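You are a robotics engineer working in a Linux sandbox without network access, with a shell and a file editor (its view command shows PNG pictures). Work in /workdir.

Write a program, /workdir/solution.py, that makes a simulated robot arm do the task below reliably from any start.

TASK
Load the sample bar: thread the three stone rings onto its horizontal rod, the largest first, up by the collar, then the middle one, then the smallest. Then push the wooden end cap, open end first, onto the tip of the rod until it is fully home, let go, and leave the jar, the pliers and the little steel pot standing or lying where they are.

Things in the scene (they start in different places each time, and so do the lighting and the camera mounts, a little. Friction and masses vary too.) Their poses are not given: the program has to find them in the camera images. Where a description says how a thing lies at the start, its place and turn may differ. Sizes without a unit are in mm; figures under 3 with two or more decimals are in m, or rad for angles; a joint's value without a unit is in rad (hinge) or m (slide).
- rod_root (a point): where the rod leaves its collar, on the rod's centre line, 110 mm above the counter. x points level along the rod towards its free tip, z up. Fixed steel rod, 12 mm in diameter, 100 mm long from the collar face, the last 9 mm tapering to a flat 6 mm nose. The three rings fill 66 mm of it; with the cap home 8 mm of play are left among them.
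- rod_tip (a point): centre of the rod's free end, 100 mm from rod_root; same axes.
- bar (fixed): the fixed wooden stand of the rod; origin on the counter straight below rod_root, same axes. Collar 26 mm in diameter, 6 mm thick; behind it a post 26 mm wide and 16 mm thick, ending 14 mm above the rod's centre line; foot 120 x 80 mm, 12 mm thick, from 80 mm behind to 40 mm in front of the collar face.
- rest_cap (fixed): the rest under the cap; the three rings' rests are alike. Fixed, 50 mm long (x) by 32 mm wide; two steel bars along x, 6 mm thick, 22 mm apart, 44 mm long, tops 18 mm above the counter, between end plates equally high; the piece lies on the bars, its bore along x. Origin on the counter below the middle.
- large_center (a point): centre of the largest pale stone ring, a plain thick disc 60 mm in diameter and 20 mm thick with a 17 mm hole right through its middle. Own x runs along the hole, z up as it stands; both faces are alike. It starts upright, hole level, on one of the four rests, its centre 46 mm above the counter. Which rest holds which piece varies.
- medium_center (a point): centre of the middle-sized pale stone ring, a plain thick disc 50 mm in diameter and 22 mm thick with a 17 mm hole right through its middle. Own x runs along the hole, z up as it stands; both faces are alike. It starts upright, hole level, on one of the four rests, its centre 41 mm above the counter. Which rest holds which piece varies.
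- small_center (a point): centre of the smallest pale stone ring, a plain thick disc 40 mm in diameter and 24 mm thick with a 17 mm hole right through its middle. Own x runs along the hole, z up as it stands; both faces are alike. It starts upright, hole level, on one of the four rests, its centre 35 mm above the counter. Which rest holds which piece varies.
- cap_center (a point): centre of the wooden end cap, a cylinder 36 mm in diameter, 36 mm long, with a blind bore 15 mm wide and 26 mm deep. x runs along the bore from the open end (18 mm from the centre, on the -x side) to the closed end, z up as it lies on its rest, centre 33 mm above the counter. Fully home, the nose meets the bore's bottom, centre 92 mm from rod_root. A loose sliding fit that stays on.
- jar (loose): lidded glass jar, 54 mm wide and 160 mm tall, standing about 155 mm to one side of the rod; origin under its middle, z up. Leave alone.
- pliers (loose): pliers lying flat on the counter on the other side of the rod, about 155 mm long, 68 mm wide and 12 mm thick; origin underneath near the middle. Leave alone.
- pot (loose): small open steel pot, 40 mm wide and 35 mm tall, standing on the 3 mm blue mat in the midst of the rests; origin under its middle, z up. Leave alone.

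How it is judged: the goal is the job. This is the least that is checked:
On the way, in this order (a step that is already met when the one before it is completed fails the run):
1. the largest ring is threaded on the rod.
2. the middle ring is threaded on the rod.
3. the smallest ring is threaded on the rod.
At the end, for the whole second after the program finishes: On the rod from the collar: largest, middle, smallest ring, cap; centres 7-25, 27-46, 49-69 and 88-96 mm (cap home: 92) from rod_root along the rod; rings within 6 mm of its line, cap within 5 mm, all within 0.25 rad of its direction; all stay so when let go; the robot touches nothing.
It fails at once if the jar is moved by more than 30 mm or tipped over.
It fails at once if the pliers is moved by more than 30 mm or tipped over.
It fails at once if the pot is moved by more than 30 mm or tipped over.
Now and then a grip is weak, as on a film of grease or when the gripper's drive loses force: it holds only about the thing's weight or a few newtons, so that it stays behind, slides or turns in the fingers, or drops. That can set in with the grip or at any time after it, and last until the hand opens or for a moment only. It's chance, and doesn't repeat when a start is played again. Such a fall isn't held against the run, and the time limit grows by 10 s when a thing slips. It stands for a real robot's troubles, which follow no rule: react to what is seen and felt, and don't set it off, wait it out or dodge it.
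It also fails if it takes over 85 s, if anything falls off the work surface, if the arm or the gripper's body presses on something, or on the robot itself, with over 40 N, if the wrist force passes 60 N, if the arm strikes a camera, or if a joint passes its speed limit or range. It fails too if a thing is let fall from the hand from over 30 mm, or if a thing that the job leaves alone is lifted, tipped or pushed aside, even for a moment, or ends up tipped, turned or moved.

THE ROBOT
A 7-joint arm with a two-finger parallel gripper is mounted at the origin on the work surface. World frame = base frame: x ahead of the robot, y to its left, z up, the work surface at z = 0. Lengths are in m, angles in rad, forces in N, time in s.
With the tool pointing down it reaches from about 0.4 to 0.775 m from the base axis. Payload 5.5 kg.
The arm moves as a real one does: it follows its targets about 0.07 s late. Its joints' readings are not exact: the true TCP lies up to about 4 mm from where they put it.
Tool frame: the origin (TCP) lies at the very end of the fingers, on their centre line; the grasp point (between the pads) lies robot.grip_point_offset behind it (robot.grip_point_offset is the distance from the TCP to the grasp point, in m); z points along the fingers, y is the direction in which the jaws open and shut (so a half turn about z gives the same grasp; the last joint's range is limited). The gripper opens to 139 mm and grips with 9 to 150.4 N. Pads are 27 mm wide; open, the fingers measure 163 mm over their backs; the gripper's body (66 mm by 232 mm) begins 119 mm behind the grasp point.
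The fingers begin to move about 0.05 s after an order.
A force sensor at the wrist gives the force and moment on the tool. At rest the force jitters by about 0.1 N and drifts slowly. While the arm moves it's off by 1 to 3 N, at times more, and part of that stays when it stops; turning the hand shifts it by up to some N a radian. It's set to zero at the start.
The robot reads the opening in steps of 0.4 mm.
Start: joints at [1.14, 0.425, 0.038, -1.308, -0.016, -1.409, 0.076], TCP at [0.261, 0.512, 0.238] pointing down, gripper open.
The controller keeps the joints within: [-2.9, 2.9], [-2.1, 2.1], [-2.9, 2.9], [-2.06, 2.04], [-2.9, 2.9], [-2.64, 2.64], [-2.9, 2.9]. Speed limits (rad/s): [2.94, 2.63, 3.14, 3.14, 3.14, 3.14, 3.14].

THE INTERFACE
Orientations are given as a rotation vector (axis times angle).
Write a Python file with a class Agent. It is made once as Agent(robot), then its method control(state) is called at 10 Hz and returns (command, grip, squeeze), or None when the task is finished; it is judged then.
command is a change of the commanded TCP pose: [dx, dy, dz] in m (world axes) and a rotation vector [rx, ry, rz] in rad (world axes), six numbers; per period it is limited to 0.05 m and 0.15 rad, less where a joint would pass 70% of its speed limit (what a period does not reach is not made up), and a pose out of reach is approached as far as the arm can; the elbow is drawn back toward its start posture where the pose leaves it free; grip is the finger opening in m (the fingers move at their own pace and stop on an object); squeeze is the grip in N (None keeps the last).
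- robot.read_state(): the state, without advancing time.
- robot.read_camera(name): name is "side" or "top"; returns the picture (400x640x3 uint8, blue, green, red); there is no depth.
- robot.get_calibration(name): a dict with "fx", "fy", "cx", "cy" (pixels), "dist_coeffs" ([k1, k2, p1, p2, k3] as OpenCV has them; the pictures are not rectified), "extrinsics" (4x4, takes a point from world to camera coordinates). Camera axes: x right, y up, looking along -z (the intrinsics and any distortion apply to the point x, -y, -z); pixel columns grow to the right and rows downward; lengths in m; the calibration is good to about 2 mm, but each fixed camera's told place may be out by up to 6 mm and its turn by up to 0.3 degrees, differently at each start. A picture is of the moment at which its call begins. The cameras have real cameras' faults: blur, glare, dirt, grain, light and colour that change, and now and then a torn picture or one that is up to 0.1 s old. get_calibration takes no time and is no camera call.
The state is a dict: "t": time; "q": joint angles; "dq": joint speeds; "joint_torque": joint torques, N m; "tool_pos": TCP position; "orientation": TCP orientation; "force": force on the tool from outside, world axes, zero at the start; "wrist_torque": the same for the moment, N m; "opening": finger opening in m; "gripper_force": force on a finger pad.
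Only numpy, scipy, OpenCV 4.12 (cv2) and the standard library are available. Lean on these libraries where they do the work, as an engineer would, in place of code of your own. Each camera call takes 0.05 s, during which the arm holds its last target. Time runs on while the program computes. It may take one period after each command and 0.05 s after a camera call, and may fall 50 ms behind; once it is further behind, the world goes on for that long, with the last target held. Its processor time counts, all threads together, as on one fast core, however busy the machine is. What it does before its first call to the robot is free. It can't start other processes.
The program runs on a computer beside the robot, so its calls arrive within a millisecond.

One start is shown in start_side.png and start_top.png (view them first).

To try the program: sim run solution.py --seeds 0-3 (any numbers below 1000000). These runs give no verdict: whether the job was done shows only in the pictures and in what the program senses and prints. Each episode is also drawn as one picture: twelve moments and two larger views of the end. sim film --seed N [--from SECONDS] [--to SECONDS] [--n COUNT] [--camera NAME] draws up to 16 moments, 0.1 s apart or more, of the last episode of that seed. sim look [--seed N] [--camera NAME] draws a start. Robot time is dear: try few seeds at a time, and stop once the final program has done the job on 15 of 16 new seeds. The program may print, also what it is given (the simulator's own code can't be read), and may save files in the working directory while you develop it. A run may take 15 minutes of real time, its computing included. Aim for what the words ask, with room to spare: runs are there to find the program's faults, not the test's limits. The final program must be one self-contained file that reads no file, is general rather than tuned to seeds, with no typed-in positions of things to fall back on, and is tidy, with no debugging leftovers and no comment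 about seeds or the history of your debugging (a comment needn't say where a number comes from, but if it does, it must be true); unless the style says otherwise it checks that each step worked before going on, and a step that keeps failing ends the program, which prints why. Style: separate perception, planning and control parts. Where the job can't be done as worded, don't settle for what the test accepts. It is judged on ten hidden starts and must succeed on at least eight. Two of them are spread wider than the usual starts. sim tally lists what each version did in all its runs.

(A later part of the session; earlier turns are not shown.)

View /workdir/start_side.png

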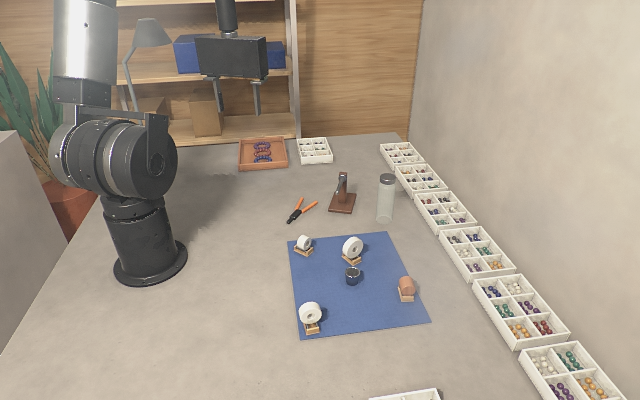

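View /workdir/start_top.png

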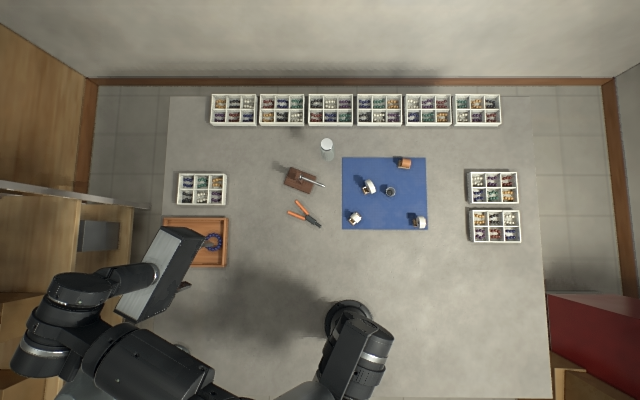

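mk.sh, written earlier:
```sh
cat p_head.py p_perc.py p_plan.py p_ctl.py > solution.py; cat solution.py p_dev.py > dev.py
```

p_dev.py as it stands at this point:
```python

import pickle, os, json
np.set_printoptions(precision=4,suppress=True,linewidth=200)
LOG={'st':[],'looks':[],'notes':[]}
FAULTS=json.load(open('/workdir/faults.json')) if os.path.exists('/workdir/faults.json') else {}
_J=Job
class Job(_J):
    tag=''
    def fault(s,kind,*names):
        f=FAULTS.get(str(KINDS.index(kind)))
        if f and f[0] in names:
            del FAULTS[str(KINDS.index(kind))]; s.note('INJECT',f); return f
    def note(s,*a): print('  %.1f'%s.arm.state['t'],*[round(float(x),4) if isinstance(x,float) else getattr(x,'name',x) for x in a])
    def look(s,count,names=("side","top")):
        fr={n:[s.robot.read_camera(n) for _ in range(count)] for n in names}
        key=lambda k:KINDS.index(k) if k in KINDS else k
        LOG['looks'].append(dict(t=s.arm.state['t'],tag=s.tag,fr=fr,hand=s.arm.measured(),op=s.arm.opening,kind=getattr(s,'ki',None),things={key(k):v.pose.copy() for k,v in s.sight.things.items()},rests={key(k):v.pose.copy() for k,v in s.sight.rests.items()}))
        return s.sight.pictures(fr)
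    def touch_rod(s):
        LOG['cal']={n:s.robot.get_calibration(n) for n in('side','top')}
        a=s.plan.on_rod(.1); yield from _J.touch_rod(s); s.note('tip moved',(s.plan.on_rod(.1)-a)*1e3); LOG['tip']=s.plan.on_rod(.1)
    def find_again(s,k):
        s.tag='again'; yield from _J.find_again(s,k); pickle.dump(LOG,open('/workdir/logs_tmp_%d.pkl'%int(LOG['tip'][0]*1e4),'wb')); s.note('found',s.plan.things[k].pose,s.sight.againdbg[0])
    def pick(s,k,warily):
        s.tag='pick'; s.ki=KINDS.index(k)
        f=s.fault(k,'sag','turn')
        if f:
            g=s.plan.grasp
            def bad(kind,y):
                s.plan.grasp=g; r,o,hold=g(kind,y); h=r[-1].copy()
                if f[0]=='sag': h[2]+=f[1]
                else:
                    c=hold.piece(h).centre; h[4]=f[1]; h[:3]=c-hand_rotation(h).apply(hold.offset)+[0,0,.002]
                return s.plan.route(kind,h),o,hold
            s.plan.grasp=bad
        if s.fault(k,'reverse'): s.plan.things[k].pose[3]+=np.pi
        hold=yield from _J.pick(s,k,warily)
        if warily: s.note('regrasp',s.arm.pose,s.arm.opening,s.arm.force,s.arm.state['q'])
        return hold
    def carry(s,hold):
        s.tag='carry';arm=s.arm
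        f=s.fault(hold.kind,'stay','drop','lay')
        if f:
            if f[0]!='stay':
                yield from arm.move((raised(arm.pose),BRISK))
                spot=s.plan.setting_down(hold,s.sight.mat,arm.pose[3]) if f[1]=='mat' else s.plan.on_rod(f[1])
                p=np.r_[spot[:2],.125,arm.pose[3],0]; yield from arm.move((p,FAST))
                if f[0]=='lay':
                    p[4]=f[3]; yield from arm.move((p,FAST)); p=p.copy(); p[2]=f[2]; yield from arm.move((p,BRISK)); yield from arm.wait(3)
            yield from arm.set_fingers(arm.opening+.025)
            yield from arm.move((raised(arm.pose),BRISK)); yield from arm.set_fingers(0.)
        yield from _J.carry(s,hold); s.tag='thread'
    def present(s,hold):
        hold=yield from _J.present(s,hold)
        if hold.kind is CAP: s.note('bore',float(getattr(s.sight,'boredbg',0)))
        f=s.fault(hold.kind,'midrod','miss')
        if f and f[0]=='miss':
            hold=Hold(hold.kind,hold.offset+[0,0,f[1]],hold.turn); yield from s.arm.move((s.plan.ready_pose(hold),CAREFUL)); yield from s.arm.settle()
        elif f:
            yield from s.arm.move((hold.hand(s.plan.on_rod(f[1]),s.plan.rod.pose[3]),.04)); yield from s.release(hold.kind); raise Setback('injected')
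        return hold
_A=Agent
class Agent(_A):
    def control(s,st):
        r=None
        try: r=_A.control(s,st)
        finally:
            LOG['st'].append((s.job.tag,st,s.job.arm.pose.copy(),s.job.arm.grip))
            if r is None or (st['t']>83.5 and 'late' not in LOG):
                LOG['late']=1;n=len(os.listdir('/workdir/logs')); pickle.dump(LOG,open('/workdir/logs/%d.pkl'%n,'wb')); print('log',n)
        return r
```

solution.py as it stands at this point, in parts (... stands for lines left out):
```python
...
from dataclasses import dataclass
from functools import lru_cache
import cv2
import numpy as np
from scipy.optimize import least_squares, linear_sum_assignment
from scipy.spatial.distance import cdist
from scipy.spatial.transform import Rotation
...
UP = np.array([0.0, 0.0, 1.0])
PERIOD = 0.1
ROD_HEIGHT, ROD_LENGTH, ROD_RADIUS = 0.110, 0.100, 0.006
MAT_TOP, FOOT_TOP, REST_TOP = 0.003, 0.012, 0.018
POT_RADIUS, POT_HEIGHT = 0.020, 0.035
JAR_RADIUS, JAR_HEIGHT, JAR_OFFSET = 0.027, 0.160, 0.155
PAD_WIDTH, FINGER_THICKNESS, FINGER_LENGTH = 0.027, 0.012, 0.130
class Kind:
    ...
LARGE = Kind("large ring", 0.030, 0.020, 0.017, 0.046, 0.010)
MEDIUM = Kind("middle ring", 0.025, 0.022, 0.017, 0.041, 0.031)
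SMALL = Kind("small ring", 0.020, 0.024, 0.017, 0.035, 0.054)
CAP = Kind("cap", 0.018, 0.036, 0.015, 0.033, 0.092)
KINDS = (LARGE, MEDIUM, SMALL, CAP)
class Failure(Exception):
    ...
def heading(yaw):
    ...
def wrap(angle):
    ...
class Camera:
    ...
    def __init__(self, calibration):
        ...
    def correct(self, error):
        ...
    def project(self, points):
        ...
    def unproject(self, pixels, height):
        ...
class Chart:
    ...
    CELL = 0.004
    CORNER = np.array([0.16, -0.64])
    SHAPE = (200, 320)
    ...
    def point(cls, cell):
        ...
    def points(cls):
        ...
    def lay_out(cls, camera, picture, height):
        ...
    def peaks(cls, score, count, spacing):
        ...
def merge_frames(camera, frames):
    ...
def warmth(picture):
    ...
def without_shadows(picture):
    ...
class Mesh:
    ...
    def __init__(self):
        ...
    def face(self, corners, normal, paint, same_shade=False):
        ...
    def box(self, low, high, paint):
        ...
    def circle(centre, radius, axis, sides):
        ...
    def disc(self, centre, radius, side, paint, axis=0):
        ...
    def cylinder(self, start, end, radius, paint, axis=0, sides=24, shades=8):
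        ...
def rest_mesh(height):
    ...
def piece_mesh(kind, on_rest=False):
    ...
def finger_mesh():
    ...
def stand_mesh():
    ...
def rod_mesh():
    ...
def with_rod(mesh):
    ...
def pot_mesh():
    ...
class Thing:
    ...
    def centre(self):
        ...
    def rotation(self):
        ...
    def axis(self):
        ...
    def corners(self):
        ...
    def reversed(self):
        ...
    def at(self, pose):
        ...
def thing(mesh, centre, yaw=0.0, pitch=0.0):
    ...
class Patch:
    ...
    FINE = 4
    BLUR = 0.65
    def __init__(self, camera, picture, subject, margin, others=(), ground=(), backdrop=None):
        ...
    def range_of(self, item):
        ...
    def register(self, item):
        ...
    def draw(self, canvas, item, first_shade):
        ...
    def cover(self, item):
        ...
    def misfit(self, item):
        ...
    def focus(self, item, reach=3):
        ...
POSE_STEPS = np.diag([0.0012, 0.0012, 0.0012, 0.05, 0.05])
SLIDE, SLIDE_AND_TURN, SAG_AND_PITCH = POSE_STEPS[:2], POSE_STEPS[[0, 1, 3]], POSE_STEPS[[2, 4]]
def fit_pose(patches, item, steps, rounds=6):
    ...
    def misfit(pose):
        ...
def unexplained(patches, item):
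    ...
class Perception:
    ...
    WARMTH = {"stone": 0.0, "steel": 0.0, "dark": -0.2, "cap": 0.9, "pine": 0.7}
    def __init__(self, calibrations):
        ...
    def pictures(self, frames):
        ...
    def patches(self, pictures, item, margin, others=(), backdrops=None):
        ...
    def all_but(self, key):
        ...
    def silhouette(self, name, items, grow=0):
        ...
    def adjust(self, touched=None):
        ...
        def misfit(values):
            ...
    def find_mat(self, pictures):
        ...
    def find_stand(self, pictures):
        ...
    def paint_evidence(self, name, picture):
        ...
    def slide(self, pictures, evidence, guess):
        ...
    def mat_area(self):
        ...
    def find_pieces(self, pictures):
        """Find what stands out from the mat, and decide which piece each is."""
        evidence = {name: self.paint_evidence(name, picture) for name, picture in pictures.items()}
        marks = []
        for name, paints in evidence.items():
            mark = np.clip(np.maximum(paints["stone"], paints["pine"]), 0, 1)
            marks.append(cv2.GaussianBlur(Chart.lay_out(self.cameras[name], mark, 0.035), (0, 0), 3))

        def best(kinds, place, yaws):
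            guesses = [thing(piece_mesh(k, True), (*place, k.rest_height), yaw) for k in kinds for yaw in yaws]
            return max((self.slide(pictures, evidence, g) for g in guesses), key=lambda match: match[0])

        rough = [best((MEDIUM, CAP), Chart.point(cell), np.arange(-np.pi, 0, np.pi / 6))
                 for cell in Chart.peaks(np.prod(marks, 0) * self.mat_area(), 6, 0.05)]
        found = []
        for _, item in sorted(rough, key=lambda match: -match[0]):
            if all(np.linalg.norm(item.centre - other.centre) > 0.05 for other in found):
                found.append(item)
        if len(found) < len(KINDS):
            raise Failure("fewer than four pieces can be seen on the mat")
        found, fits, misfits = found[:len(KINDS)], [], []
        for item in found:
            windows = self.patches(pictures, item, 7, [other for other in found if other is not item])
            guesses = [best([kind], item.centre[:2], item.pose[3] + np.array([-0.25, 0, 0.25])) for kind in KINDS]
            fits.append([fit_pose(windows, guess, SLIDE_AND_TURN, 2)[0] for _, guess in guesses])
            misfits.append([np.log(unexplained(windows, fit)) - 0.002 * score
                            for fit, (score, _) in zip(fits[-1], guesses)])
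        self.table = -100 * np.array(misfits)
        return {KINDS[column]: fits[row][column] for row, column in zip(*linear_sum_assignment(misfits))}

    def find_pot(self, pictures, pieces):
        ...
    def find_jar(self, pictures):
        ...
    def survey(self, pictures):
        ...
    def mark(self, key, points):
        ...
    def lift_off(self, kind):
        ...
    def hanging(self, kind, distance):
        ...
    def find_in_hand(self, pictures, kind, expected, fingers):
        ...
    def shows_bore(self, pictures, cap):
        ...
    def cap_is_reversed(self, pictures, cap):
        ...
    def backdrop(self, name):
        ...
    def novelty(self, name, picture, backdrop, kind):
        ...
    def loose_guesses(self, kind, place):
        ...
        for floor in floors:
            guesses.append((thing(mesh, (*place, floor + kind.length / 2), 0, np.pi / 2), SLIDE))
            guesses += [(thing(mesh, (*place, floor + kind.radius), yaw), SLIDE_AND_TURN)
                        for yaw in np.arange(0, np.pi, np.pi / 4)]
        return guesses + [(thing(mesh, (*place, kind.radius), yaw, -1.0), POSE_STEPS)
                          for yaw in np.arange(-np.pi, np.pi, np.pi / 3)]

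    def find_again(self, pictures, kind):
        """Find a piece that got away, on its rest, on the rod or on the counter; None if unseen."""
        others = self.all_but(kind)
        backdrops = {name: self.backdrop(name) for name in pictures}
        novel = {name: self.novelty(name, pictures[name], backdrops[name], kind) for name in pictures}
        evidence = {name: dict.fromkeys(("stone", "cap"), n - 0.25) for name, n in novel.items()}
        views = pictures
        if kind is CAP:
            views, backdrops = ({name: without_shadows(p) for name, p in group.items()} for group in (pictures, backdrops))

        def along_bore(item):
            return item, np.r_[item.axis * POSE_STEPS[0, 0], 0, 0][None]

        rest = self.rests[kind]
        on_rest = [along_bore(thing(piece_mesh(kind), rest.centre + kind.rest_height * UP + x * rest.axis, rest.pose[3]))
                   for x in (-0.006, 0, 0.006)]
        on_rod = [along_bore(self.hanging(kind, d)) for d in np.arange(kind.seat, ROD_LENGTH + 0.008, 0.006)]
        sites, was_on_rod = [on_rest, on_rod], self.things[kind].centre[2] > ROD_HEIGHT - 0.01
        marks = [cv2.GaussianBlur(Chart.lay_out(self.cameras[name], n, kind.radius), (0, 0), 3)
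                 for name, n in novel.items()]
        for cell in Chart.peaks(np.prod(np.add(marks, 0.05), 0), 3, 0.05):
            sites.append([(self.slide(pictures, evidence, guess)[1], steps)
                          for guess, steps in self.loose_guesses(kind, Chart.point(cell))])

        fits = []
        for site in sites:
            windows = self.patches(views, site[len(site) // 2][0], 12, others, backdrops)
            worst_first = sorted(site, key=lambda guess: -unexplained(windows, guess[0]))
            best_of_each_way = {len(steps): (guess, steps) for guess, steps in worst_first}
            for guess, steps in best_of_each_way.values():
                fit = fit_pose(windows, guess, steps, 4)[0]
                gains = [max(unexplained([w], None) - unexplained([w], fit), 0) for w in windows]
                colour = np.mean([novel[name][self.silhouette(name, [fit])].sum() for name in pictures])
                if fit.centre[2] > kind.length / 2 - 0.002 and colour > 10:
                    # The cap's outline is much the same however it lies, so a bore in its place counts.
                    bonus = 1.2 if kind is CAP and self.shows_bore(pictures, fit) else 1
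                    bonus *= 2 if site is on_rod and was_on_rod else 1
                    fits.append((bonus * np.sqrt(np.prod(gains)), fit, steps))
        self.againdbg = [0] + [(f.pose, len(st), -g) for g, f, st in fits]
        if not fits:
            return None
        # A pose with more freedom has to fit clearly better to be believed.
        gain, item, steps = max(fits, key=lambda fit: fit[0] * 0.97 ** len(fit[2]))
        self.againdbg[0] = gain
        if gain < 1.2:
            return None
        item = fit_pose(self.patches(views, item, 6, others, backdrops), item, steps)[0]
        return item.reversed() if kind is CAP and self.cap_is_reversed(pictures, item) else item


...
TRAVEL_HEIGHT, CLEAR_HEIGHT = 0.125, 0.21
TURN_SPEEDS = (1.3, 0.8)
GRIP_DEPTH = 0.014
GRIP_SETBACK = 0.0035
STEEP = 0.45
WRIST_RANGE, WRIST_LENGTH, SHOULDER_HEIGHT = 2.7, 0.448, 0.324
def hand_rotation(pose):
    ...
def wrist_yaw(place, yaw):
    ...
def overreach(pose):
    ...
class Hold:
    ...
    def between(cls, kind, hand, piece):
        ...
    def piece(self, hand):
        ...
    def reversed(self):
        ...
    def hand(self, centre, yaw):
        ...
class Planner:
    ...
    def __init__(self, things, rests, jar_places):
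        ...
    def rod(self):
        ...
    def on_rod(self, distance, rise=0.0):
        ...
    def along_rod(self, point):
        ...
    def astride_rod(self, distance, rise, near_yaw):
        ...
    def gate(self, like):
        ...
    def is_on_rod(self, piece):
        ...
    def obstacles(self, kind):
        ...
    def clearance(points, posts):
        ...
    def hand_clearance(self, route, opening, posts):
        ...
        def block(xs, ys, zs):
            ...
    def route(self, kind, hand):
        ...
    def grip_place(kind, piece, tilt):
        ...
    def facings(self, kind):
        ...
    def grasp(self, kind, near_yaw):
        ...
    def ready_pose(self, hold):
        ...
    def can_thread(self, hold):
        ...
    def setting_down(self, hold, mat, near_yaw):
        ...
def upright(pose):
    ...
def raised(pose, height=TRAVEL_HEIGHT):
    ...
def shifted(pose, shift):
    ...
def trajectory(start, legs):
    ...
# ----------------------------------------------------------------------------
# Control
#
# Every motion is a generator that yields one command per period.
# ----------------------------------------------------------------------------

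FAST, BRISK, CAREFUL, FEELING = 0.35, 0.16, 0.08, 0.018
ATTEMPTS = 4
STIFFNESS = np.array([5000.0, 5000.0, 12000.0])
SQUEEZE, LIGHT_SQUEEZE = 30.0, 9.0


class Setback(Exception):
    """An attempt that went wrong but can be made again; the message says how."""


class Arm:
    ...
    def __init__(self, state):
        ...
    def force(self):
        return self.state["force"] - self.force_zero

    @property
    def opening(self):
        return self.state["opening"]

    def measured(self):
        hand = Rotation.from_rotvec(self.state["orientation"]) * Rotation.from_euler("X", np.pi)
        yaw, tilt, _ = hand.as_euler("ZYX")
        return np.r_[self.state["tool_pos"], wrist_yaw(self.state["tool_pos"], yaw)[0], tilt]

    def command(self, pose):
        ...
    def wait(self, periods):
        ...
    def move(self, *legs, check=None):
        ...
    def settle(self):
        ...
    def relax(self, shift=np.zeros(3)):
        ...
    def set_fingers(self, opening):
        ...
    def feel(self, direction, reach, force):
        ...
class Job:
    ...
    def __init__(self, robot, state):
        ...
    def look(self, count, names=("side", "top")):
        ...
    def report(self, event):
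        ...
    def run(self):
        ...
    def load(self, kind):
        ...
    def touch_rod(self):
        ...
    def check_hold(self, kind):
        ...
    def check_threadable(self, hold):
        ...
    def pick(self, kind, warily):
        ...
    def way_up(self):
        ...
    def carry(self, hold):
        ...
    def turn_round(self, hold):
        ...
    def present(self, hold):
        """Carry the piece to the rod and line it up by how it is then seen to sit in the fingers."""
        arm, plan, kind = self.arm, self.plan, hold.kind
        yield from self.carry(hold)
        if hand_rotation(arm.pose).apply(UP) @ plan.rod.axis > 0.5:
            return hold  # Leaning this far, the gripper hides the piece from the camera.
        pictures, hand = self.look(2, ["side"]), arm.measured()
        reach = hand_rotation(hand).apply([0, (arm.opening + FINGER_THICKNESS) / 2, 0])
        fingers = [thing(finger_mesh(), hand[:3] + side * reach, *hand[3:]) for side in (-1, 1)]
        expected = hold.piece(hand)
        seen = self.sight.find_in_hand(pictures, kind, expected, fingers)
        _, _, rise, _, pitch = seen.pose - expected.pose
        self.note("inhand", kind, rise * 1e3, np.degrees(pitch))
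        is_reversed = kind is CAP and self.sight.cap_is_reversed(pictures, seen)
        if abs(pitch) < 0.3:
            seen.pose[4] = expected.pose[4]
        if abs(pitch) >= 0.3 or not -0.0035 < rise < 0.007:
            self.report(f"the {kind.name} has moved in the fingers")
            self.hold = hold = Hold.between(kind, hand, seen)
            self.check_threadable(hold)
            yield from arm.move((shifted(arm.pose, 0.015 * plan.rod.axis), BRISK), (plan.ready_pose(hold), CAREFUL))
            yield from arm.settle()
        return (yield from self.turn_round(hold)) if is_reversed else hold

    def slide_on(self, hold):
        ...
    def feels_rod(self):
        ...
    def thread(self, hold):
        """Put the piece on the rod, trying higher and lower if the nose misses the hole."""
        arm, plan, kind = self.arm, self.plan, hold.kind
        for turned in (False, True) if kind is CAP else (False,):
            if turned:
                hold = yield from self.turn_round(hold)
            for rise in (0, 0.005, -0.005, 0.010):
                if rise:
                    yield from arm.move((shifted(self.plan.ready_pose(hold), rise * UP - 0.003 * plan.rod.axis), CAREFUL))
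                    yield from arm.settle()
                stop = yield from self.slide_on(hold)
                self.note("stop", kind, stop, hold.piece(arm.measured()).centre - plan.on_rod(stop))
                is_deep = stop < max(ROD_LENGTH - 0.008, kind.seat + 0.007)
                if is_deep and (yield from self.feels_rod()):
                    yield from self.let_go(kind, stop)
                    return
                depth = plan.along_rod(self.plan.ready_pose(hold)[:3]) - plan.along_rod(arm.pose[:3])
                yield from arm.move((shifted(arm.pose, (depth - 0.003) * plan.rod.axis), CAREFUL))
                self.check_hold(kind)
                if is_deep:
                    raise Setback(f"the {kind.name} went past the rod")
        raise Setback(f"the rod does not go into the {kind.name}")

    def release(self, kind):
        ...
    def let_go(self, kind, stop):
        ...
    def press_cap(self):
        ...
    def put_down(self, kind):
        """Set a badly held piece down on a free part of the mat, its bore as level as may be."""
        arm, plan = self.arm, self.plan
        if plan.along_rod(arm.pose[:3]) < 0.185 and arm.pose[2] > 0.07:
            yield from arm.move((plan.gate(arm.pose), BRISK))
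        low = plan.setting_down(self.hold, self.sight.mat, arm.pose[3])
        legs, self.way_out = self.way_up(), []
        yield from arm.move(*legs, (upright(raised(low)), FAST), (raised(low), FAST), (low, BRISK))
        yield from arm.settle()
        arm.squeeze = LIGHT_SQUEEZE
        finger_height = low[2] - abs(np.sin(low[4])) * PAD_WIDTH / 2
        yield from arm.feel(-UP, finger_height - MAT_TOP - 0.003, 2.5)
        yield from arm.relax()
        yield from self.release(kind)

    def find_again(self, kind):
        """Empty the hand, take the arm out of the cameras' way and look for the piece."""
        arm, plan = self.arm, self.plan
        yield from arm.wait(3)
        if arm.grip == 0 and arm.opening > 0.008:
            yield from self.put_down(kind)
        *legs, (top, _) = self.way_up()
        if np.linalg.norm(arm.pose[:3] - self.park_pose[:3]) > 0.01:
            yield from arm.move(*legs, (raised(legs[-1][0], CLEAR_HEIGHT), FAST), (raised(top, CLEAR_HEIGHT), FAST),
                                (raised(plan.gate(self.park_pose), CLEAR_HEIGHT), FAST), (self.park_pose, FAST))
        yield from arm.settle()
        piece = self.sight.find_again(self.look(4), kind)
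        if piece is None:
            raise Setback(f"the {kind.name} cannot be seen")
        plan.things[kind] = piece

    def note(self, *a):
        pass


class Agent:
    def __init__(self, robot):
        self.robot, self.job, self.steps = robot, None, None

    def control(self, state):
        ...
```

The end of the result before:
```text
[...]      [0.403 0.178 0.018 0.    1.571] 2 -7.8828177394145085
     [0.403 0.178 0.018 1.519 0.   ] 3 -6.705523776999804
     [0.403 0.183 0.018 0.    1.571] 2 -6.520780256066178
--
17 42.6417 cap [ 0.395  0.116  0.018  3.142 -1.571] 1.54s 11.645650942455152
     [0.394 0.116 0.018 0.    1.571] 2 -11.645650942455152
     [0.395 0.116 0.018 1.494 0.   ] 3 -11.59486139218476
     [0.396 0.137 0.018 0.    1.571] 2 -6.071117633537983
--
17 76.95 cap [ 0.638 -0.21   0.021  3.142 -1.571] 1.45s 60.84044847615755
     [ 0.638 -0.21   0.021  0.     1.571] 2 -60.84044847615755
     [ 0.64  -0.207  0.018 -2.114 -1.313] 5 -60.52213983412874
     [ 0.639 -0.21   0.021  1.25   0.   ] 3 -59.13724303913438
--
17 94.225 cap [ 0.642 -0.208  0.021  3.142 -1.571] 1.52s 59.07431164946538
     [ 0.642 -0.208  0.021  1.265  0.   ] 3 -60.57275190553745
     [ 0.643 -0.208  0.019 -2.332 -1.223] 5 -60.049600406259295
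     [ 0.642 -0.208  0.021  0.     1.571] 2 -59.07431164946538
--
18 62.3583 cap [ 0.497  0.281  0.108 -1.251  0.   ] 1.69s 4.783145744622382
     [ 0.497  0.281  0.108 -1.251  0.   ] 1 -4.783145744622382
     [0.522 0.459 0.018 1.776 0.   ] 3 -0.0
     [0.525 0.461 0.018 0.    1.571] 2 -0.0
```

```bash
cd /workdir; python3 - <<'E'
import re
s=open('p_perc.py').read()
a=s.index('    def find_again')
s=s[:a]+'''    def likely_sites(self, pictures, kind, novel):
        """Guesses for a stray piece, site by site: its rest, the rod, and where its colour is new."""
        def along_bore(item):
            return item, np.r_[item.axis * POSE_STEPS[0, 0], 0, 0][None]

        rest = self.rests[kind]
        seat = rest.centre + kind.rest_height * UP
        sites = [[along_bore(thing(piece_mesh(kind), seat + x * rest.axis, rest.pose[3])) for x in (-0.006, 0, 0.006)],
                 [along_bore(self.hanging(kind, d)) for d in np.arange(kind.seat, ROD_LENGTH + 0.008, 0.006)]]
        evidence = {name: dict.fromkeys(("stone", "cap"), n - 0.25) for name, n in novel.items()}
        marks = [cv2.GaussianBlur(Chart.lay_out(self.cameras[name], n, kind.radius), (0, 0), 3)
                 for name, n in novel.items()]
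        for cell in Chart.peaks(np.prod(np.add(marks, 0.05), 0), 3, 0.05):
            sites.append([(self.slide(pictures, evidence, guess)[1], steps)
                          for guess, steps in self.loose_guesses(kind, Chart.point(cell))])
        return sites

    def credit(self, pictures, kind, item, steps):
        """The weight of a fitted guess beyond how well it fits."""
        def at_rod(piece):
            return piece.centre[2] > ROD_HEIGHT - 0.01

        # More freedom always fits a little better, and the cap's outline is alike however it lies.
        credit = 1.03 if len(steps) == 1 else 0.93 if len(steps) == len(POSE_STEPS) else 1.0
        if kind is CAP and self.shows_bore(pictures, item):
            credit *= 1.2
        return credit * (2 if at_rod(item) and at_rod(self.things[kind]) else 1)

    def find_again(self, pictures, kind):
        """Find a piece that got away; None unless a drawing of it explains both pictures."""
        others, views, fits = self.all_but(kind), pictures, []
        backdrops = {name: self.backdrop(name) for name in pictures}
        novel = {name: self.novelty(name, pictures[name], backdrops[name], kind) for name in pictures}
        if kind is CAP:
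            views = {name: without_shadows(picture) for name, picture in pictures.items()}
            backdrops = {name: without_shadows(picture) for name, picture in backdrops.items()}
        for site in self.likely_sites(pictures, kind, novel):
            windows = self.patches(views, site[len(site) // 2][0], 12, others, backdrops)
            worst_first = sorted(site, key=lambda guess: -unexplained(windows, guess[0]))
            best_of_each_way = {len(steps): (guess, steps) for guess, steps in worst_first}
            for guess, steps in best_of_each_way.values():
                fit = fit_pose(windows, guess, steps, 4)[0]
                gain = np.sqrt(np.prod([max(unexplained([w], None) - unexplained([w], fit), 0) for w in windows]))
                colour = np.mean([novel[name][self.silhouette(name, [fit])].sum() for name in pictures])
                if gain > 1.2 and colour > 10 and fit.centre[2] > kind.length / 2 - 0.002:
                    fits.append((gain * self.credit(pictures, kind, fit, steps), fit, steps))
        if not fits:
            return None
        _, item, steps = max(fits, key=lambda fit: fit[0])
        item = fit_pose(self.patches(views, item, 6, others, backdrops), item, steps)[0]
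        return item.reversed() if kind is CAP and self.cap_is_reversed(pictures, item) else item


'''
s=''.join(l for l in s.splitlines(True) if 'dbg' not in l and 'self.table' not in l)
open('p_perc.py','w').write(s)
s=open('p_ctl.py').read()
s=''.join(l for l in s.splitlines(True) if 'self.note(' not in l)
s=s.replace('''    def note(self, *a):
        pass

''','')
s=s.replace("if abs(pitch) < 0.3:","if abs(pitch) < PITCH_DOUBT:").replace("abs(pitch) >= 0.3 or not -0.0035 < rise < 0.007","abs(pitch) >= PITCH_DOUBT or not RISE_DOUBT[0] < rise < RISE_DOUBT[1]")
s=s.replace("ATTEMPTS = 4\n","ATTEMPTS = 4\n# A held piece seen to be off by less than this is taken to sit as it was gripped.\nPITCH_DOUBT, RISE_DOUBT = 0.38, (-0.0035, 0.007)\n")
s=s.replace('''        low = plan.setting_down(self.hold, self.sight.mat, arm.pose[3])
        legs, self.way_out = self.way_up(), []
        yield from arm.move(*legs, (upright(raised(low)), FAST), (raised(low), FAST), (low, BRISK))
''','''        yield from arm.move(*self.way_up())
        self.way_out = []
        if not arm.is_holding:
            return
        low = plan.setting_down(self.hold, self.sight.mat, arm.pose[3])
        yield from arm.move((upright(raised(low)), FAST), (raised(low), FAST), (low, BRISK))
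''').replace("if arm.grip == 0 and arm.opening > 0.008:","if arm.is_holding:")
s=s.replace('''    def measured(self):''','''    @property
    def is_holding(self):
        return self.grip == 0 and self.opening > 0.008

    def measured(self):''')
open('p_ctl.py','w').write(s)
s=open('p_dev.py').read()
s=s.replace(",s.sight.againdbg[0])",")").replace("        if hold.kind is CAP: s.note('bore',float(getattr(s.sight,'boredbg',0)))\n","")
s=s.replace("    def pick(s,k,warily):","    def slide_on(s,hold):\n        r=yield from _J.slide_on(s,hold); s.note('stop',hold.kind,r); return r\n    def pick(s,k,warily):")
open('p_dev.py','w').write(s)
E
sh mk.sh; wc solution.py; awk 'length>120{print FILENAME":"FNR": "length}' p_*.py; sed -n '/^class Perception/,/def lift_off/p' solution.py; cat p_ctl.py
```

```text
 1406  7721 69652 solution.py
p_ctl.py:310: 122
p_dev.py:13: 132
p_dev.py:17: 260
p_dev.py:21: 132
p_dev.py:23: 170
p_dev.py:51: 139
p_dev.py:59: 150
p_dev.py:61: 150
p_dev.py:71: 134
p_plan.py:108: 121
p_plan.py:219: 127
class Perception:
    """Finds the things in the pictures and keeps the cameras' poses corrected."""
    # Each paint's warmth, with the mat's at -1.
    WARMTH = {"stone": 0.0, "steel": 0.0, "dark": -0.2, "cap": 0.9, "pine": 0.7}

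    def __init__(self, calibrations):
        self.cameras = {name: Camera(c) for name, c in calibrations.items()}
        self.mat = None
        self.things = {}
        self.rests = {}
        self.landmarks = {}
        self.first_pictures = None

    def pictures(self, frames):
        return {name: merge_frames(self.cameras[name], shots) for name, shots in frames.items()}

    def patches(self, pictures, item, margin, others=(), backdrops=None):
        stand = [other for other in others if other.mesh is stand_mesh()]
        ground = stand if backdrops else [self.mat, *stand]
        others = [other for other in others if other.mesh is not stand_mesh()]
        if item.centre[2] < ROD_HEIGHT / 2:
            others += [Thing(rod_mesh(), other.pose) for other in stand]
        return [Patch(self.cameras[name], picture, item, margin, others, ground, backdrops and backdrops[name])
                for name, picture in pictures.items()]

    def all_but(self, key):
        return [item for other, item in self.things.items() if other != key] + list(self.rests.values())

    def silhouette(self, name, items, grow=0):
        """The pixels of one camera that the items cover."""
        mask = np.zeros(self.first_pictures[name].shape[:2], np.uint8)
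        for item in items:
            pixels = np.int32(self.cameras[name].project(item.corners()) * 16)
            for start, end in item.mesh.spans:
                cv2.fillConvexPoly(mask, pixels[start:end], 1, 8, 4)
        return cv2.dilate(mask, np.ones((2 * grow + 1,) * 2)) > 0

    def adjust(self, touched=None):
        """Correct the cameras so that they agree on the landmarks and with what was touched.

        A landmark is a height, a pixel in each camera and the pixels' uncertainty;
        `touched` maps landmarks to their places as the arm found them.
        """
        keys, touched = list(self.landmarks), touched or {}
        heights, pixels, spreads = zip(*self.landmarks.values())
        doubt = np.repeat([0.0035, np.radians(0.17)], 3)

        def misfit(values):
            places = values[12:].reshape(-1, 2)
            parts = [(places[keys.index(key)] - place[:2]) / 0.0004 for key, place in touched.items()]
            for error, (name, camera) in zip(values[:12].reshape(2, 6), self.cameras.items()):
                camera.correct(error)
                off = camera.project(np.c_[places, heights]) - [p[name] for p in pixels]
                parts += [error / doubt, (off / np.c_[spreads, spreads]).ravel()]
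            return np.concatenate(parts)

        start = [self.cameras["top"].unproject(p["top"], h)[0, :2] for h, p in zip(heights, pixels)]
        values = least_squares(misfit, np.r_[np.zeros(12), np.ravel(start)], loss="soft_l1",
                               f_scale=2.0, x_scale=0.003, max_nfev=12, ftol=1e-3).x
        misfit(values)
        places = dict(zip(keys, np.c_[values[12:].reshape(-1, 2), heights]))
        corners = np.array([places["mat", i] for i in range(4)])
        self.mat = thing(Mesh().face(corners - corners.mean(0), UP, "mat"), corners.mean(0))
        for key, item in self.things.items():
            item.pose[:3] = places[key]
        if "stand" in self.things:
            self.things["stand"].pose[:3] = places["tip"] - ROD_LENGTH * self.things["stand"].axis

    def find_mat(self, pictures):
        """Take the mat's corners as the first landmarks."""
        corners = {}
        for name, picture in pictures.items():
            chart = Chart.lay_out(self.cameras[name], -warmth(picture), MAT_TOP)
            blue = np.uint8(chart > cv2.blur(chart, (31, 31)).max() / 2)
            blue = cv2.morphologyEx(blue, cv2.MORPH_OPEN, np.ones((3, 3)))
            outlines = cv2.findContours(blue, cv2.RETR_EXTERNAL, cv2.CHAIN_APPROX_NONE)[0]
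            if not outlines:
                raise Failure(f"the {name} camera does not show the mat")
            box = cv2.boxPoints(cv2.minAreaRect(max(outlines, key=cv2.contourArea)))[:, ::-1]
            box = Chart.point(box[np.argsort(np.arctan2(*(box - box.mean(0)).T))])
            corners[name] = self.cameras[name].project(np.c_[box, np.full(4, MAT_TOP)])
        for i in range(4):
            self.landmarks["mat", i] = (MAT_TOP, {name: c[i] for name, c in corners.items()}, 1.0)
        self.adjust()

    def find_stand(self, pictures):
        """Look for the dark brown foot, then try the whole stand both ways round."""
        marks = []
        for name, picture in pictures.items():
            chart = Chart.lay_out(self.cameras[name], picture, FOOT_TOP)
            log = np.log(cv2.GaussianBlur(chart, (0, 0), 0.8) + 0.05)
            marks.append(np.clip(log[..., 2] - log[..., 1], -0.1, 0.3) * 3 - log[..., 1])
        yaws, scores = np.arange(0, np.pi, np.pi / 18), []
        for yaw in yaws:
            size = (0.080 / Chart.CELL, 0.120 / Chart.CELL)
            outline = cv2.boxPoints(((24, 24), size, -np.degrees(yaw))).round().astype(np.int32)
            foot = cv2.fillConvexPoly(np.zeros((49, 49), np.float32), outline, 1.0)
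            scores.append(np.pad(sum(cv2.matchTemplate(m, foot, cv2.TM_CCOEFF_NORMED) for m in marks), 24))
        reachable = np.linalg.norm(Chart.points(), axis=2) < 0.85
        found = []
        for cell in Chart.peaks(np.max(scores, 0) * reachable, 3, 0.09):
            along = yaws[np.argmax([score[cell] for score in scores])]
            guesses = [thing(stand_mesh(), (*(Chart.point(cell) + 0.020 * heading(yaw)[:2]), ROD_HEIGHT), yaw)
                       for yaw in (along, along - np.pi)]
            fits = [fit_pose(self.patches(pictures, g, 6), g, SLIDE_AND_TURN, 2)[0] for g in guesses]
            windows = [patch for fit in fits for patch in self.patches(pictures, fit, 3)]
            fit = min(fits, key=lambda fit: unexplained(windows, fit))
            explained = np.mean([1 - unexplained([w], fit) / unexplained([w], None) for w in windows])
            found.append((np.max(scores, 0)[cell] * explained, fit))
        return max(found, key=lambda match: match[0])[1]

    def paint_evidence(self, name, picture):
        """For each paint, how much better than the bare ground it explains each pixel's warmth."""
        mat, seen = self.silhouette(name, [self.mat]), warmth(picture)
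        seen = np.clip(seen / -np.median(seen[mat]), -1, 1)
        ground = -cv2.GaussianBlur(mat.astype(np.float32), (0, 0), 0.7)
        return {paint: np.abs(seen - ground) - np.abs(seen - value) for paint, value in self.WARMTH.items()}

    def slide(self, pictures, evidence, guess):
        """The best score for `guess` within 20 mm of where it is, and the thing moved there."""
        shifts = np.dstack([*np.mgrid[-10:11, -10:11] * 0.002, np.zeros((21, 21))])
        total, reach = 0, 9
        for name, patch in zip(pictures, self.patches(pictures, guess, 1)):
            shares, paints = patch.cover(guess)
            size, middle = np.add(patch.shape[::-1], 2 * reach), patch.low + np.subtract(patch.shape[::-1], 1) / 2
            scores = 0
            for paint in set(paints) & set(evidence[name]):
                shape = shares[:, np.equal(paints, paint)].sum(1).reshape(patch.shape)
                window = cv2.getRectSubPix(evidence[name][paint], tuple(map(int, size)), tuple(middle))
                scores = scores + cv2.matchTemplate(window, shape, cv2.TM_CCORR)
            here, *moved = patch.camera.project(guess.centre + np.eye(4, 3, -1) * 0.01)
            offsets = shifts @ ((moved - here) / 0.01) + reach
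            total = total + cv2.remap(scores, offsets.astype(np.float32), None, cv2.INTER_LINEAR)
        best = np.unravel_index(np.argmax(total), total.shape)
        return total[best], guess.at(guess.pose + np.r_[shifts[best], 0, 0])

    def mat_area(self):
        """The chart's cells on the mat or within 20 mm of it."""
        outline = (self.mat.corners()[:, :2] - Chart.CORNER) / Chart.CELL
        area = cv2.fillConvexPoly(np.zeros(Chart.SHAPE, np.uint8), np.int32(outline[:, ::-1]), 1)
        return cv2.dilate(area, np.ones((11, 11))) > 0

    def find_pieces(self, pictures):
        """Find what stands out from the mat, and decide which piece each is."""
        evidence = {name: self.paint_evidence(name, picture) for name, picture in pictures.items()}
        marks = []
        for name, paints in evidence.items():
            mark = np.clip(np.maximum(paints["stone"], paints["pine"]), 0, 1)
            marks.append(cv2.GaussianBlur(Chart.lay_out(self.cameras[name], mark, 0.035), (0, 0), 3))

        def best(kinds, place, yaws):
            guesses = [thing(piece_mesh(k, True), (*place, k.rest_height), yaw) for k in kinds for yaw in yaws]
            return max((self.slide(pictures, evidence, g) for g in guesses), key=lambda match: match[0])

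        rough = [best((MEDIUM, CAP), Chart.point(cell), np.arange(-np.pi, 0, np.pi / 6))
                 for cell in Chart.peaks(np.prod(marks, 0) * self.mat_area(), 6, 0.05)]
        found = []
        for _, item in sorted(rough, key=lambda match: -match[0]):
            if all(np.linalg.norm(item.centre - other.centre) > 0.05 for other in found):
                found.append(item)
        if len(found) < len(KINDS):
            raise Failure("fewer than four pieces can be seen on the mat")
        found, fits, misfits = found[:len(KINDS)], [], []
        for item in found:
            windows = self.patches(pictures, item, 7, [other for other in found if other is not item])
            guesses = [best([kind], item.centre[:2], item.pose[3] + np.array([-0.25, 0, 0.25])) for kind in KINDS]
            fits.append([fit_pose(windows, guess, SLIDE_AND_TURN, 2)[0] for _, guess in guesses])
            misfits.append([np.log(unexplained(windows, fit)) - 0.002 * score
                            for fit, (score, _) in zip(fits[-1], guesses)])
        return {KINDS[column]: fits[row][column] for row, column in zip(*linear_sum_assignment(misfits))}

    def find_pot(self, pictures, pieces):
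        """Look for a bright rim around a dark inside, away from the pieces."""
        height = MAT_TOP + POT_HEIGHT
        radius = np.hypot(*np.mgrid[-7:8, -7:8]) * Chart.CELL
        rim = np.exp(-((radius - POT_RADIUS + 0.001) / 0.0035) ** 2).astype(np.float32)
        score = sum(np.pad(cv2.matchTemplate(Chart.lay_out(self.cameras[name], picture[..., 2], height),
                                             rim, cv2.TM_CCOEFF_NORMED), 7) for name, picture in pictures.items())
        free = self.mat_area()
        for piece in pieces:
            free &= np.linalg.norm(Chart.points() - piece.centre[:2], axis=2) > 0.045
        cell, = Chart.peaks(score * free, 1, 0)
        return thing(pot_mesh(), (*Chart.point(cell), height))

    def find_jar(self, pictures):
        """Every place beside the rod where the round edge of the jar's lid may be."""
        down, right = np.mgrid[-9:10, -9:10] * Chart.CELL
        radius = np.hypot(down, right) + 1e-9
        band = np.exp(-((radius - JAR_RADIUS) / 0.004) ** 2)
        outward = np.exp(2j * np.arctan2(down, right)) * band / band.sum()
        score = 0
        for name, picture in pictures.items():
            chart = np.log(Chart.lay_out(self.cameras[name], picture, JAR_HEIGHT - 0.002) + 0.1)
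            chart = cv2.GaussianBlur(chart, (0, 0), 0.8)
            edges = ((cv2.Scharr(chart, -1, 1, 0) + 1j * cv2.Scharr(chart, -1, 0, 1)) ** 2).sum(2)
            edges /= np.abs(edges) + np.median(np.abs(edges)) + 1e-9
            score = score + sum(cv2.filter2D(np.float32(part(edges)), -1, np.float32(part(outward)))
                                for part in (np.real, np.imag))
        stand = self.things["stand"]
        along, across = np.moveaxis((Chart.points() - stand.centre[:2]) @ stand.rotation[:2, :2], -1, 0)
        score = score * (np.abs(along - ROD_LENGTH / 2) < 0.09) * (np.abs(np.abs(across) - JAR_OFFSET) < 0.03)
        return [Chart.point(cell) for cell in Chart.peaks(score, 4, 0.025) if score[cell] >= 0.8 * score.max()]

    def survey(self, pictures):
        """Find the stand, the pieces and the pot, and take them all as landmarks."""
        self.first_pictures = pictures
        self.find_mat(pictures)
        pieces = self.find_pieces(pictures)
        self.things = {**pieces, "pot": self.find_pot(pictures, pieces.values()),
                       "stand": self.find_stand(pictures)}
        for key, item in self.things.items():
            steps = SLIDE if key == "pot" else SLIDE_AND_TURN
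            fits = {name: fit_pose([patch], item, steps)
                    for name, patch in zip(pictures, self.patches(pictures, item, 5, self.all_but(key)))}
            if key != "pot":
                item.pose[3] = np.average([fit.pose[3] for fit, _ in fits.values()],
                                          weights=[1 / spread[3, 3] for _, spread in fits.values()])
            self.mark(key, {name: fit.centre for name, (fit, _) in fits.items()})
            if key == "stand":
                self.mark("tip", {name: fit.centre + ROD_LENGTH * item.axis for name, (fit, _) in fits.items()})
        self.adjust()
        if self.cap_is_reversed(pictures, self.things[CAP]):
            self.things[CAP] = self.things[CAP].reversed()

    def mark(self, key, points):
        pixels = {name: self.cameras[name].project(point)[0] for name, point in points.items()}
        self.landmarks[key] = (points["top"][2], pixels, 0.3)


    def lift_off(self, kind):
# ----------------------------------------------------------------------------
# Control
#
# Every motion is a generator that yields one command per period.
# ----------------------------------------------------------------------------

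FAST, BRISK, CAREFUL, FEELING = 0.35, 0.16, 0.08, 0.018
ATTEMPTS = 4
# A held piece seen to be off by less than this is taken to sit as it was gripped.
PITCH_DOUBT, RISE_DOUBT = 0.38, (-0.0035, 0.007)
STIFFNESS = np.array([5000.0, 5000.0, 12000.0])
SQUEEZE, LIGHT_SQUEEZE = 30.0, 9.0


class Setback(Exception):
    """An attempt that went wrong but can be made again; the message says how."""


class Arm:
    """Keeps the commanded hand pose and moves it, freely or until something is felt."""

    def __init__(self, state):
        self.state = state
        self.pose = self.measured()
        self.grip, self.squeeze = state["opening"], SQUEEZE
        self.force_zero = np.zeros(3)

    @property
    def force(self):
        return self.state["force"] - self.force_zero

    @property
    def opening(self):
        return self.state["opening"]
< truncated lines 277-339 >
... place then, or None if nothing did."""
        count = int(np.ceil(reach / (FEELING * PERIOD)))
        for step in [reach / count] * count + [0, 0]:
            yield self.command(shifted(self.pose, direction * step))
            if -self.force @ direction > force:
                return self.state["tool_pos"].copy()
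        return None


class Job:
    """The task, step by step, each checked before the next."""

    def __init__(self, robot, state):
        self.robot, self.arm = robot, Arm(state)
        self.park_pose = self.arm.pose.copy()
        self.sight = Perception({name: robot.get_calibration(name) for name in ("side", "top")})
        self.plan = None
        self.hold = None
        self.way_out = []

    def look(self, count, names=("side", "top")):
        return self.sight.pictures({n: [self.robot.read_camera(n) for _ in range(count)] for n in names})

    def report(self, event):
        print(f"{self.arm.state['t']:.1f} s: {event}.")

    def run(self):
        pictures = self.look(5)
        self.sight.survey(pictures)
        self.plan = Planner(self.sight.things, self.sight.rests, self.sight.find_jar(pictures))
        yield from self.touch_rod()
        for kind in KINDS:
            yield from self.load(kind)
        yield from self.arm.move((self.plan.gate(self.arm.pose), BRISK))
        print("Done: the three rings and the cap were each felt home on the rod.")

    def load(self, kind):
        """Get one piece home on the rod from wherever it is, finding it again after a setback."""
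        for attempt in range(ATTEMPTS):
            try:
                if attempt:
                    yield from self.find_again(kind)
                if not self.plan.is_on_rod(self.plan.things[kind]):
                    hold = yield from self.pick(kind, warily=attempt > 0)
                    hold = yield from self.present(hold)
                    yield from self.thread(hold)
                elif kind is not CAP:
                    hold = yield from self.pick(kind, warily=True)
                    yield from self.let_go(kind, (yield from self.slide_on(hold)))
                if kind is CAP:
                    yield from self.press_cap()
                return
            except Setback as setback:
                self.report(setback)
        raise Failure(f"the {kind.name} is not home after {ATTEMPTS} attempts")

    def touch_rod(self):
        """Pinch the rod and touch its tip, then correct the cameras by what was felt."""
        arm, plan = self.arm, self.plan
        axis, across = plan.rod.axis, np.cross(UP, plan.rod.axis)
        astride = plan.astride_rod(0.062, -0.011, arm.pose[3])
        arm.grip, arm.squeeze = 0.050, LIGHT_SQUEEZE
        yield from arm.move((raised(astride, CLEAR_HEIGHT), FAST), (astride, BRISK))
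        yield from arm.settle()
        while arm.grip > 0.008 and arm.state["gripper_force"] < 3:
            arm.grip -= 0.008
            yield from arm.wait(1)
        yield from arm.wait(2)
        if not 2 * ROD_RADIUS - 0.003 < arm.opening < 0.048:
            raise Failure("the rod is not where the cameras show it")
        slack = max(arm.opening / 2 - ROD_RADIUS, 0) * np.sign(arm.force @ across)
        sideways = (arm.state["tool_pos"] - plan.rod.centre) @ across + slack
        arm.grip = 0.050
        yield from arm.wait(1)
        ahead = plan.astride_rod(ROD_LENGTH + PAD_WIDTH / 2 + 0.016, -0.011, arm.pose[3])
        yield from arm.move((shifted(ahead, sideways * across), BRISK))
        arm.squeeze = SQUEEZE
        yield from arm.set_fingers(0.0)
        yield from arm.settle()
        touch = yield from arm.feel(-axis, 0.034, 3)
        if touch is None:
            raise Failure("the rod's tip is not where the cameras show it")
        tip = plan.on_rod(plan.along_rod(touch) - PAD_WIDTH / 2) + sideways * across
        self.sight.adjust({"tip": tip})

    def check_hold(self, kind):
        if self.arm.opening < 1.8 * kind.radius:
            raise Setback(f"the {kind.name} slipped in the fingers")

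    def check_threadable(self, hold):
        if not self.plan.can_thread(hold):
            raise Setback(f"the {hold.kind.name} cannot be threaded as it is held")

    def pick(self, kind, warily):
        """Grip a piece; `warily` comes from high above and feels its way down."""
        arm, plan = self.arm, self.plan
        route, opening, hold = plan.grasp(kind, arm.pose[3])
        entry, *lower, hand = route
        self.sight.lift_off(kind)
        self.way_out = route[-2::-1]
        if warily:
            arm.grip = opening
            yield from arm.move((raised(plan.gate(upright(hand)), CLEAR_HEIGHT), FAST),
                                (raised(entry, CLEAR_HEIGHT), FAST), (entry, FAST),
                                *((pose, BRISK) for pose in lower), (shifted(hand, 0.028 * UP), CAREFUL))
            yield from arm.settle()
            touch = yield from arm.feel(-UP, 0.028, 3)
            if touch is not None:
                yield from arm.relax(0.001 * UP)
                if touch[2] > hand[2] + 0.007:
                    raise Setback(f"a finger met something beside the {kind.name}")
            hold = Hold.between(kind, arm.pose, hold.piece(hand))
        else:
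            yield from arm.move((plan.gate(arm.pose), 0.25), (plan.gate(upright(arm.pose)), FAST))
            arm.grip = opening
            yield from arm.move((entry, FAST), *((pose, BRISK) for pose in lower), (hand, CAREFUL))
        yield from arm.settle()
        arm.squeeze = SQUEEZE
        yield from arm.set_fingers(0.0)
        self.hold = hold
        if abs(arm.opening - 2 * kind.radius) > 0.004:
            yield from arm.set_fingers(opening)
            raise Setback(f"the fingers did not close on the {kind.name}")
        return hold

    def way_up(self):
        """The legs that take the hand from where it is to travel height, back along its way in."""
        pose, route = self.arm.pose, self.way_out
        if not route or pose[2] > 0.07:
            route = [raised(pose)]
        elif np.linalg.norm(pose[:2] - route[0][:2]) > 0.005:
            route = route[1:]
        return [(step, BRISK) for step in route] + [(upright(route[-1]), FAST)]

    def carry(self, hold):
        """Bring the held piece in front of the rod's tip, with the hand upright while it swings."""
        self.hold = hold
        self.check_threadable(hold)
        arm, ready = self.arm, self.plan.ready_pose(hold)
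        gate = self.plan.gate(ready)
        yield from arm.move(*self.way_up(), (upright(gate), FAST), (gate, FAST), (ready, BRISK),
                            check=lambda: self.check_hold(hold.kind))
        yield from arm.settle()

    def turn_round(self, hold):
        yield from self.arm.move((self.plan.gate(self.arm.pose), BRISK))
        yield from self.carry(hold.reversed())
        return hold.reversed()

    def present(self, hold):
        """Carry the piece to the rod and line it up by how it is then seen to sit in the fingers."""
        arm, plan, kind = self.arm, self.plan, hold.kind
        yield from self.carry(hold)
        if hand_rotation(arm.pose).apply(UP) @ plan.rod.axis > 0.5:
            return hold  # Leaning this far, the gripper hides the piece from the camera.
        pictures, hand = self.look(2, ["side"]), arm.measured()
        reach = hand_rotation(hand).apply([0, (arm.opening + FINGER_THICKNESS) / 2, 0])
        fingers = [thing(finger_mesh(), hand[:3] + side * reach, *hand[3:]) for side in (-1, 1)]
        expected = hold.piece(hand)
        seen = self.sight.find_in_hand(pictures, kind, expected, fingers)
        _, _, rise, _, pitch = seen.pose - expected.pose
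        is_reversed = kind is CAP and self.sight.cap_is_reversed(pictures, seen)
        if abs(pitch) < PITCH_DOUBT:
            seen.pose[4] = expected.pose[4]
        if abs(pitch) >= PITCH_DOUBT or not RISE_DOUBT[0] < rise < RISE_DOUBT[1]:
            self.report(f"the {kind.name} has moved in the fingers")
            self.hold = hold = Hold.between(kind, hand, seen)
            self.check_threadable(hold)
            yield from arm.move((shifted(arm.pose, 0.015 * plan.rod.axis), BRISK), (plan.ready_pose(hold), CAREFUL))
            yield from arm.settle()
        return (yield from self.turn_round(hold)) if is_reversed else hold

    def slide_on(self, hold):
        """Slide the piece along the rod, yielding sideways, until it is stopped or past its seat.

        Gives the distance from the collar at which the hand then has it.
        """
        arm, plan, kind = self.arm, self.plan, hold.kind
        axis = plan.rod.axis
        for _ in range(80):
            if arm.opening < 1.8 * kind.radius:
                yield from self.release(kind)
                raise Setback(f"the {kind.name} slipped out of the fingers at the rod")
            distance = plan.along_rod(hold.piece(arm.measured()).centre)
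            resistance = arm.force @ axis
            side_force = arm.force - resistance * axis
            size = np.linalg.norm(side_force)
            if resistance > min(6 + size, 18) or size > 30 or distance < kind.seat - 0.009:
                break
            free = kind.seat + 0.014 < distance < ROD_LENGTH + kind.length / 2 - 0.010 and resistance < 3
            give = np.clip(0.6 * side_force * max(1 - 1.5 / max(size, 1e-6), 0) / STIFFNESS, -0.0012, 0.0012)
            yield arm.command(shifted(arm.pose, give - axis * (0.05 if free else FEELING) * PERIOD))
        yield from arm.relax(0.001 * axis)
        return distance

    def feels_rod(self):
        """Whether the rod is in the held piece's hole: if so, the hand cannot move sideways."""
        arm, across = self.arm, np.cross(UP, self.plan.rod.axis)
        start, opening = arm.pose, arm.opening
        touch = yield from arm.feel(across, 0.011, 2.5 - arm.force @ across)
        pushed_open = arm.opening > opening + 0.002
        yield arm.command(start)
        yield from arm.wait(1)
        return touch is not None or pushed_open

    def thread(self, hold):
        """Put the piece on the rod, trying higher and lower if the nose misses the hole."""
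        arm, plan, kind = self.arm, self.plan, hold.kind
        for turned in (False, True) if kind is CAP else (False,):
            if turned:
                hold = yield from self.turn_round(hold)
            for rise in (0, 0.005, -0.005, 0.010):
                if rise:
                    yield from arm.move((shifted(self.plan.ready_pose(hold), rise * UP - 0.003 * plan.rod.axis), CAREFUL))
                    yield from arm.settle()
                stop = yield from self.slide_on(hold)
                is_deep = stop < max(ROD_LENGTH - 0.008, kind.seat + 0.007)
                if is_deep and (yield from self.feels_rod()):
                    yield from self.let_go(kind, stop)
                    return
                depth = plan.along_rod(self.plan.ready_pose(hold)[:3]) - plan.along_rod(arm.pose[:3])
                yield from arm.move((shifted(arm.pose, (depth - 0.003) * plan.rod.axis), CAREFUL))
                self.check_hold(kind)
                if is_deep:
                    raise Setback(f"the {kind.name} went past the rod")
        raise Setback(f"the rod does not go into the {kind.name}")

    def release(self, kind):
        yield from self.arm.set_fingers(2 * kind.radius + 0.018)

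    def let_go(self, kind, stop):
        """Leave the piece on the rod, `stop` from the collar, and check that this is far enough."""
        yield from self.release(kind)
        self.plan.things[kind] = self.sight.hanging(kind, max(stop, kind.seat))
        if stop > kind.seat + 0.007:
            raise Setback(f"the {kind.name} stuck on the rod")

    def press_cap(self):
        """Push on the cap's closed end with shut fingers, which also measures where it is."""
        arm, plan = self.arm, self.plan
        reach = CAP.length / 2 + PAD_WIDTH / 2
        start = plan.along_rod(plan.things[CAP].centre) + 0.014
        ahead = plan.astride_rod(start + reach, -0.011, arm.pose[3])
        if arm.pose[2] > TRAVEL_HEIGHT or arm.pose[4]:
            gate = plan.gate(ahead)
            yield from arm.move((raised(plan.gate(arm.pose), arm.pose[2]), FAST), (gate, FAST))
        yield from arm.move((ahead, BRISK))
        arm.squeeze = SQUEEZE
        yield from arm.set_fingers(0.0)
        yield from arm.settle()
        for force in (5, 15):
            touch = yield from arm.feel(-plan.rod.axis, start - CAP.seat + 0.008, force)
            if touch is None or plan.along_rod(touch) - reach < CAP.seat + 0.003:
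                break
        yield from arm.move((shifted(arm.pose, 0.012 * plan.rod.axis), CAREFUL))
        if touch is None or abs(plan.along_rod(touch) - reach - CAP.seat) > 0.004:
            raise Setback("the cap is not felt to be home")

    def put_down(self, kind):
        """Set a badly held piece down on a free part of the mat, its bore as level as may be."""
        arm, plan = self.arm, self.plan
        if plan.along_rod(arm.pose[:3]) < 0.185 and arm.pose[2] > 0.07:
            yield from arm.move((plan.gate(arm.pose), BRISK))
        yield from arm.move(*self.way_up())
        self.way_out = []
        if not arm.is_holding:
            return
        low = plan.setting_down(self.hold, self.sight.mat, arm.pose[3])
        yield from arm.move((upright(raised(low)), FAST), (raised(low), FAST), (low, BRISK))
        yield from arm.settle()
        arm.squeeze = LIGHT_SQUEEZE
        finger_height = low[2] - abs(np.sin(low[4])) * PAD_WIDTH / 2
        yield from arm.feel(-UP, finger_height - MAT_TOP - 0.003, 2.5)
        yield from arm.relax()
        yield from self.release(kind)

    def find_again(self, kind):
        """Empty the hand, take the arm out of the cameras' way and look for the piece."""
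        arm, plan = self.arm, self.plan
        yield from arm.wait(3)
        if arm.is_holding:
            yield from self.put_down(kind)
        *legs, (top, _) = self.way_up()
        if np.linalg.norm(arm.pose[:3] - self.park_pose[:3]) > 0.01:
            yield from arm.move(*legs, (raised(legs[-1][0], CLEAR_HEIGHT), FAST), (raised(top, CLEAR_HEIGHT), FAST),
                                (raised(plan.gate(self.park_pose), CLEAR_HEIGHT), FAST), (self.park_pose, FAST))
        yield from arm.settle()
        piece = self.sight.find_again(self.look(4), kind)
        if piece is None:
            raise Setback(f"the {kind.name} cannot be seen")
        plan.things[kind] = piece


class Agent:
    def __init__(self, robot):
        self.robot, self.job, self.steps = robot, None, None

    def control(self, state):
        if self.job is None:
            self.job = Job(self.robot, state)
            self.steps = self.job.run()
        self.job.arm.state = state
        try:
            return next(self.steps, None)
        except (Failure, Setback) as reason:
            print(f"Stopped: {reason}.")
            return None
```

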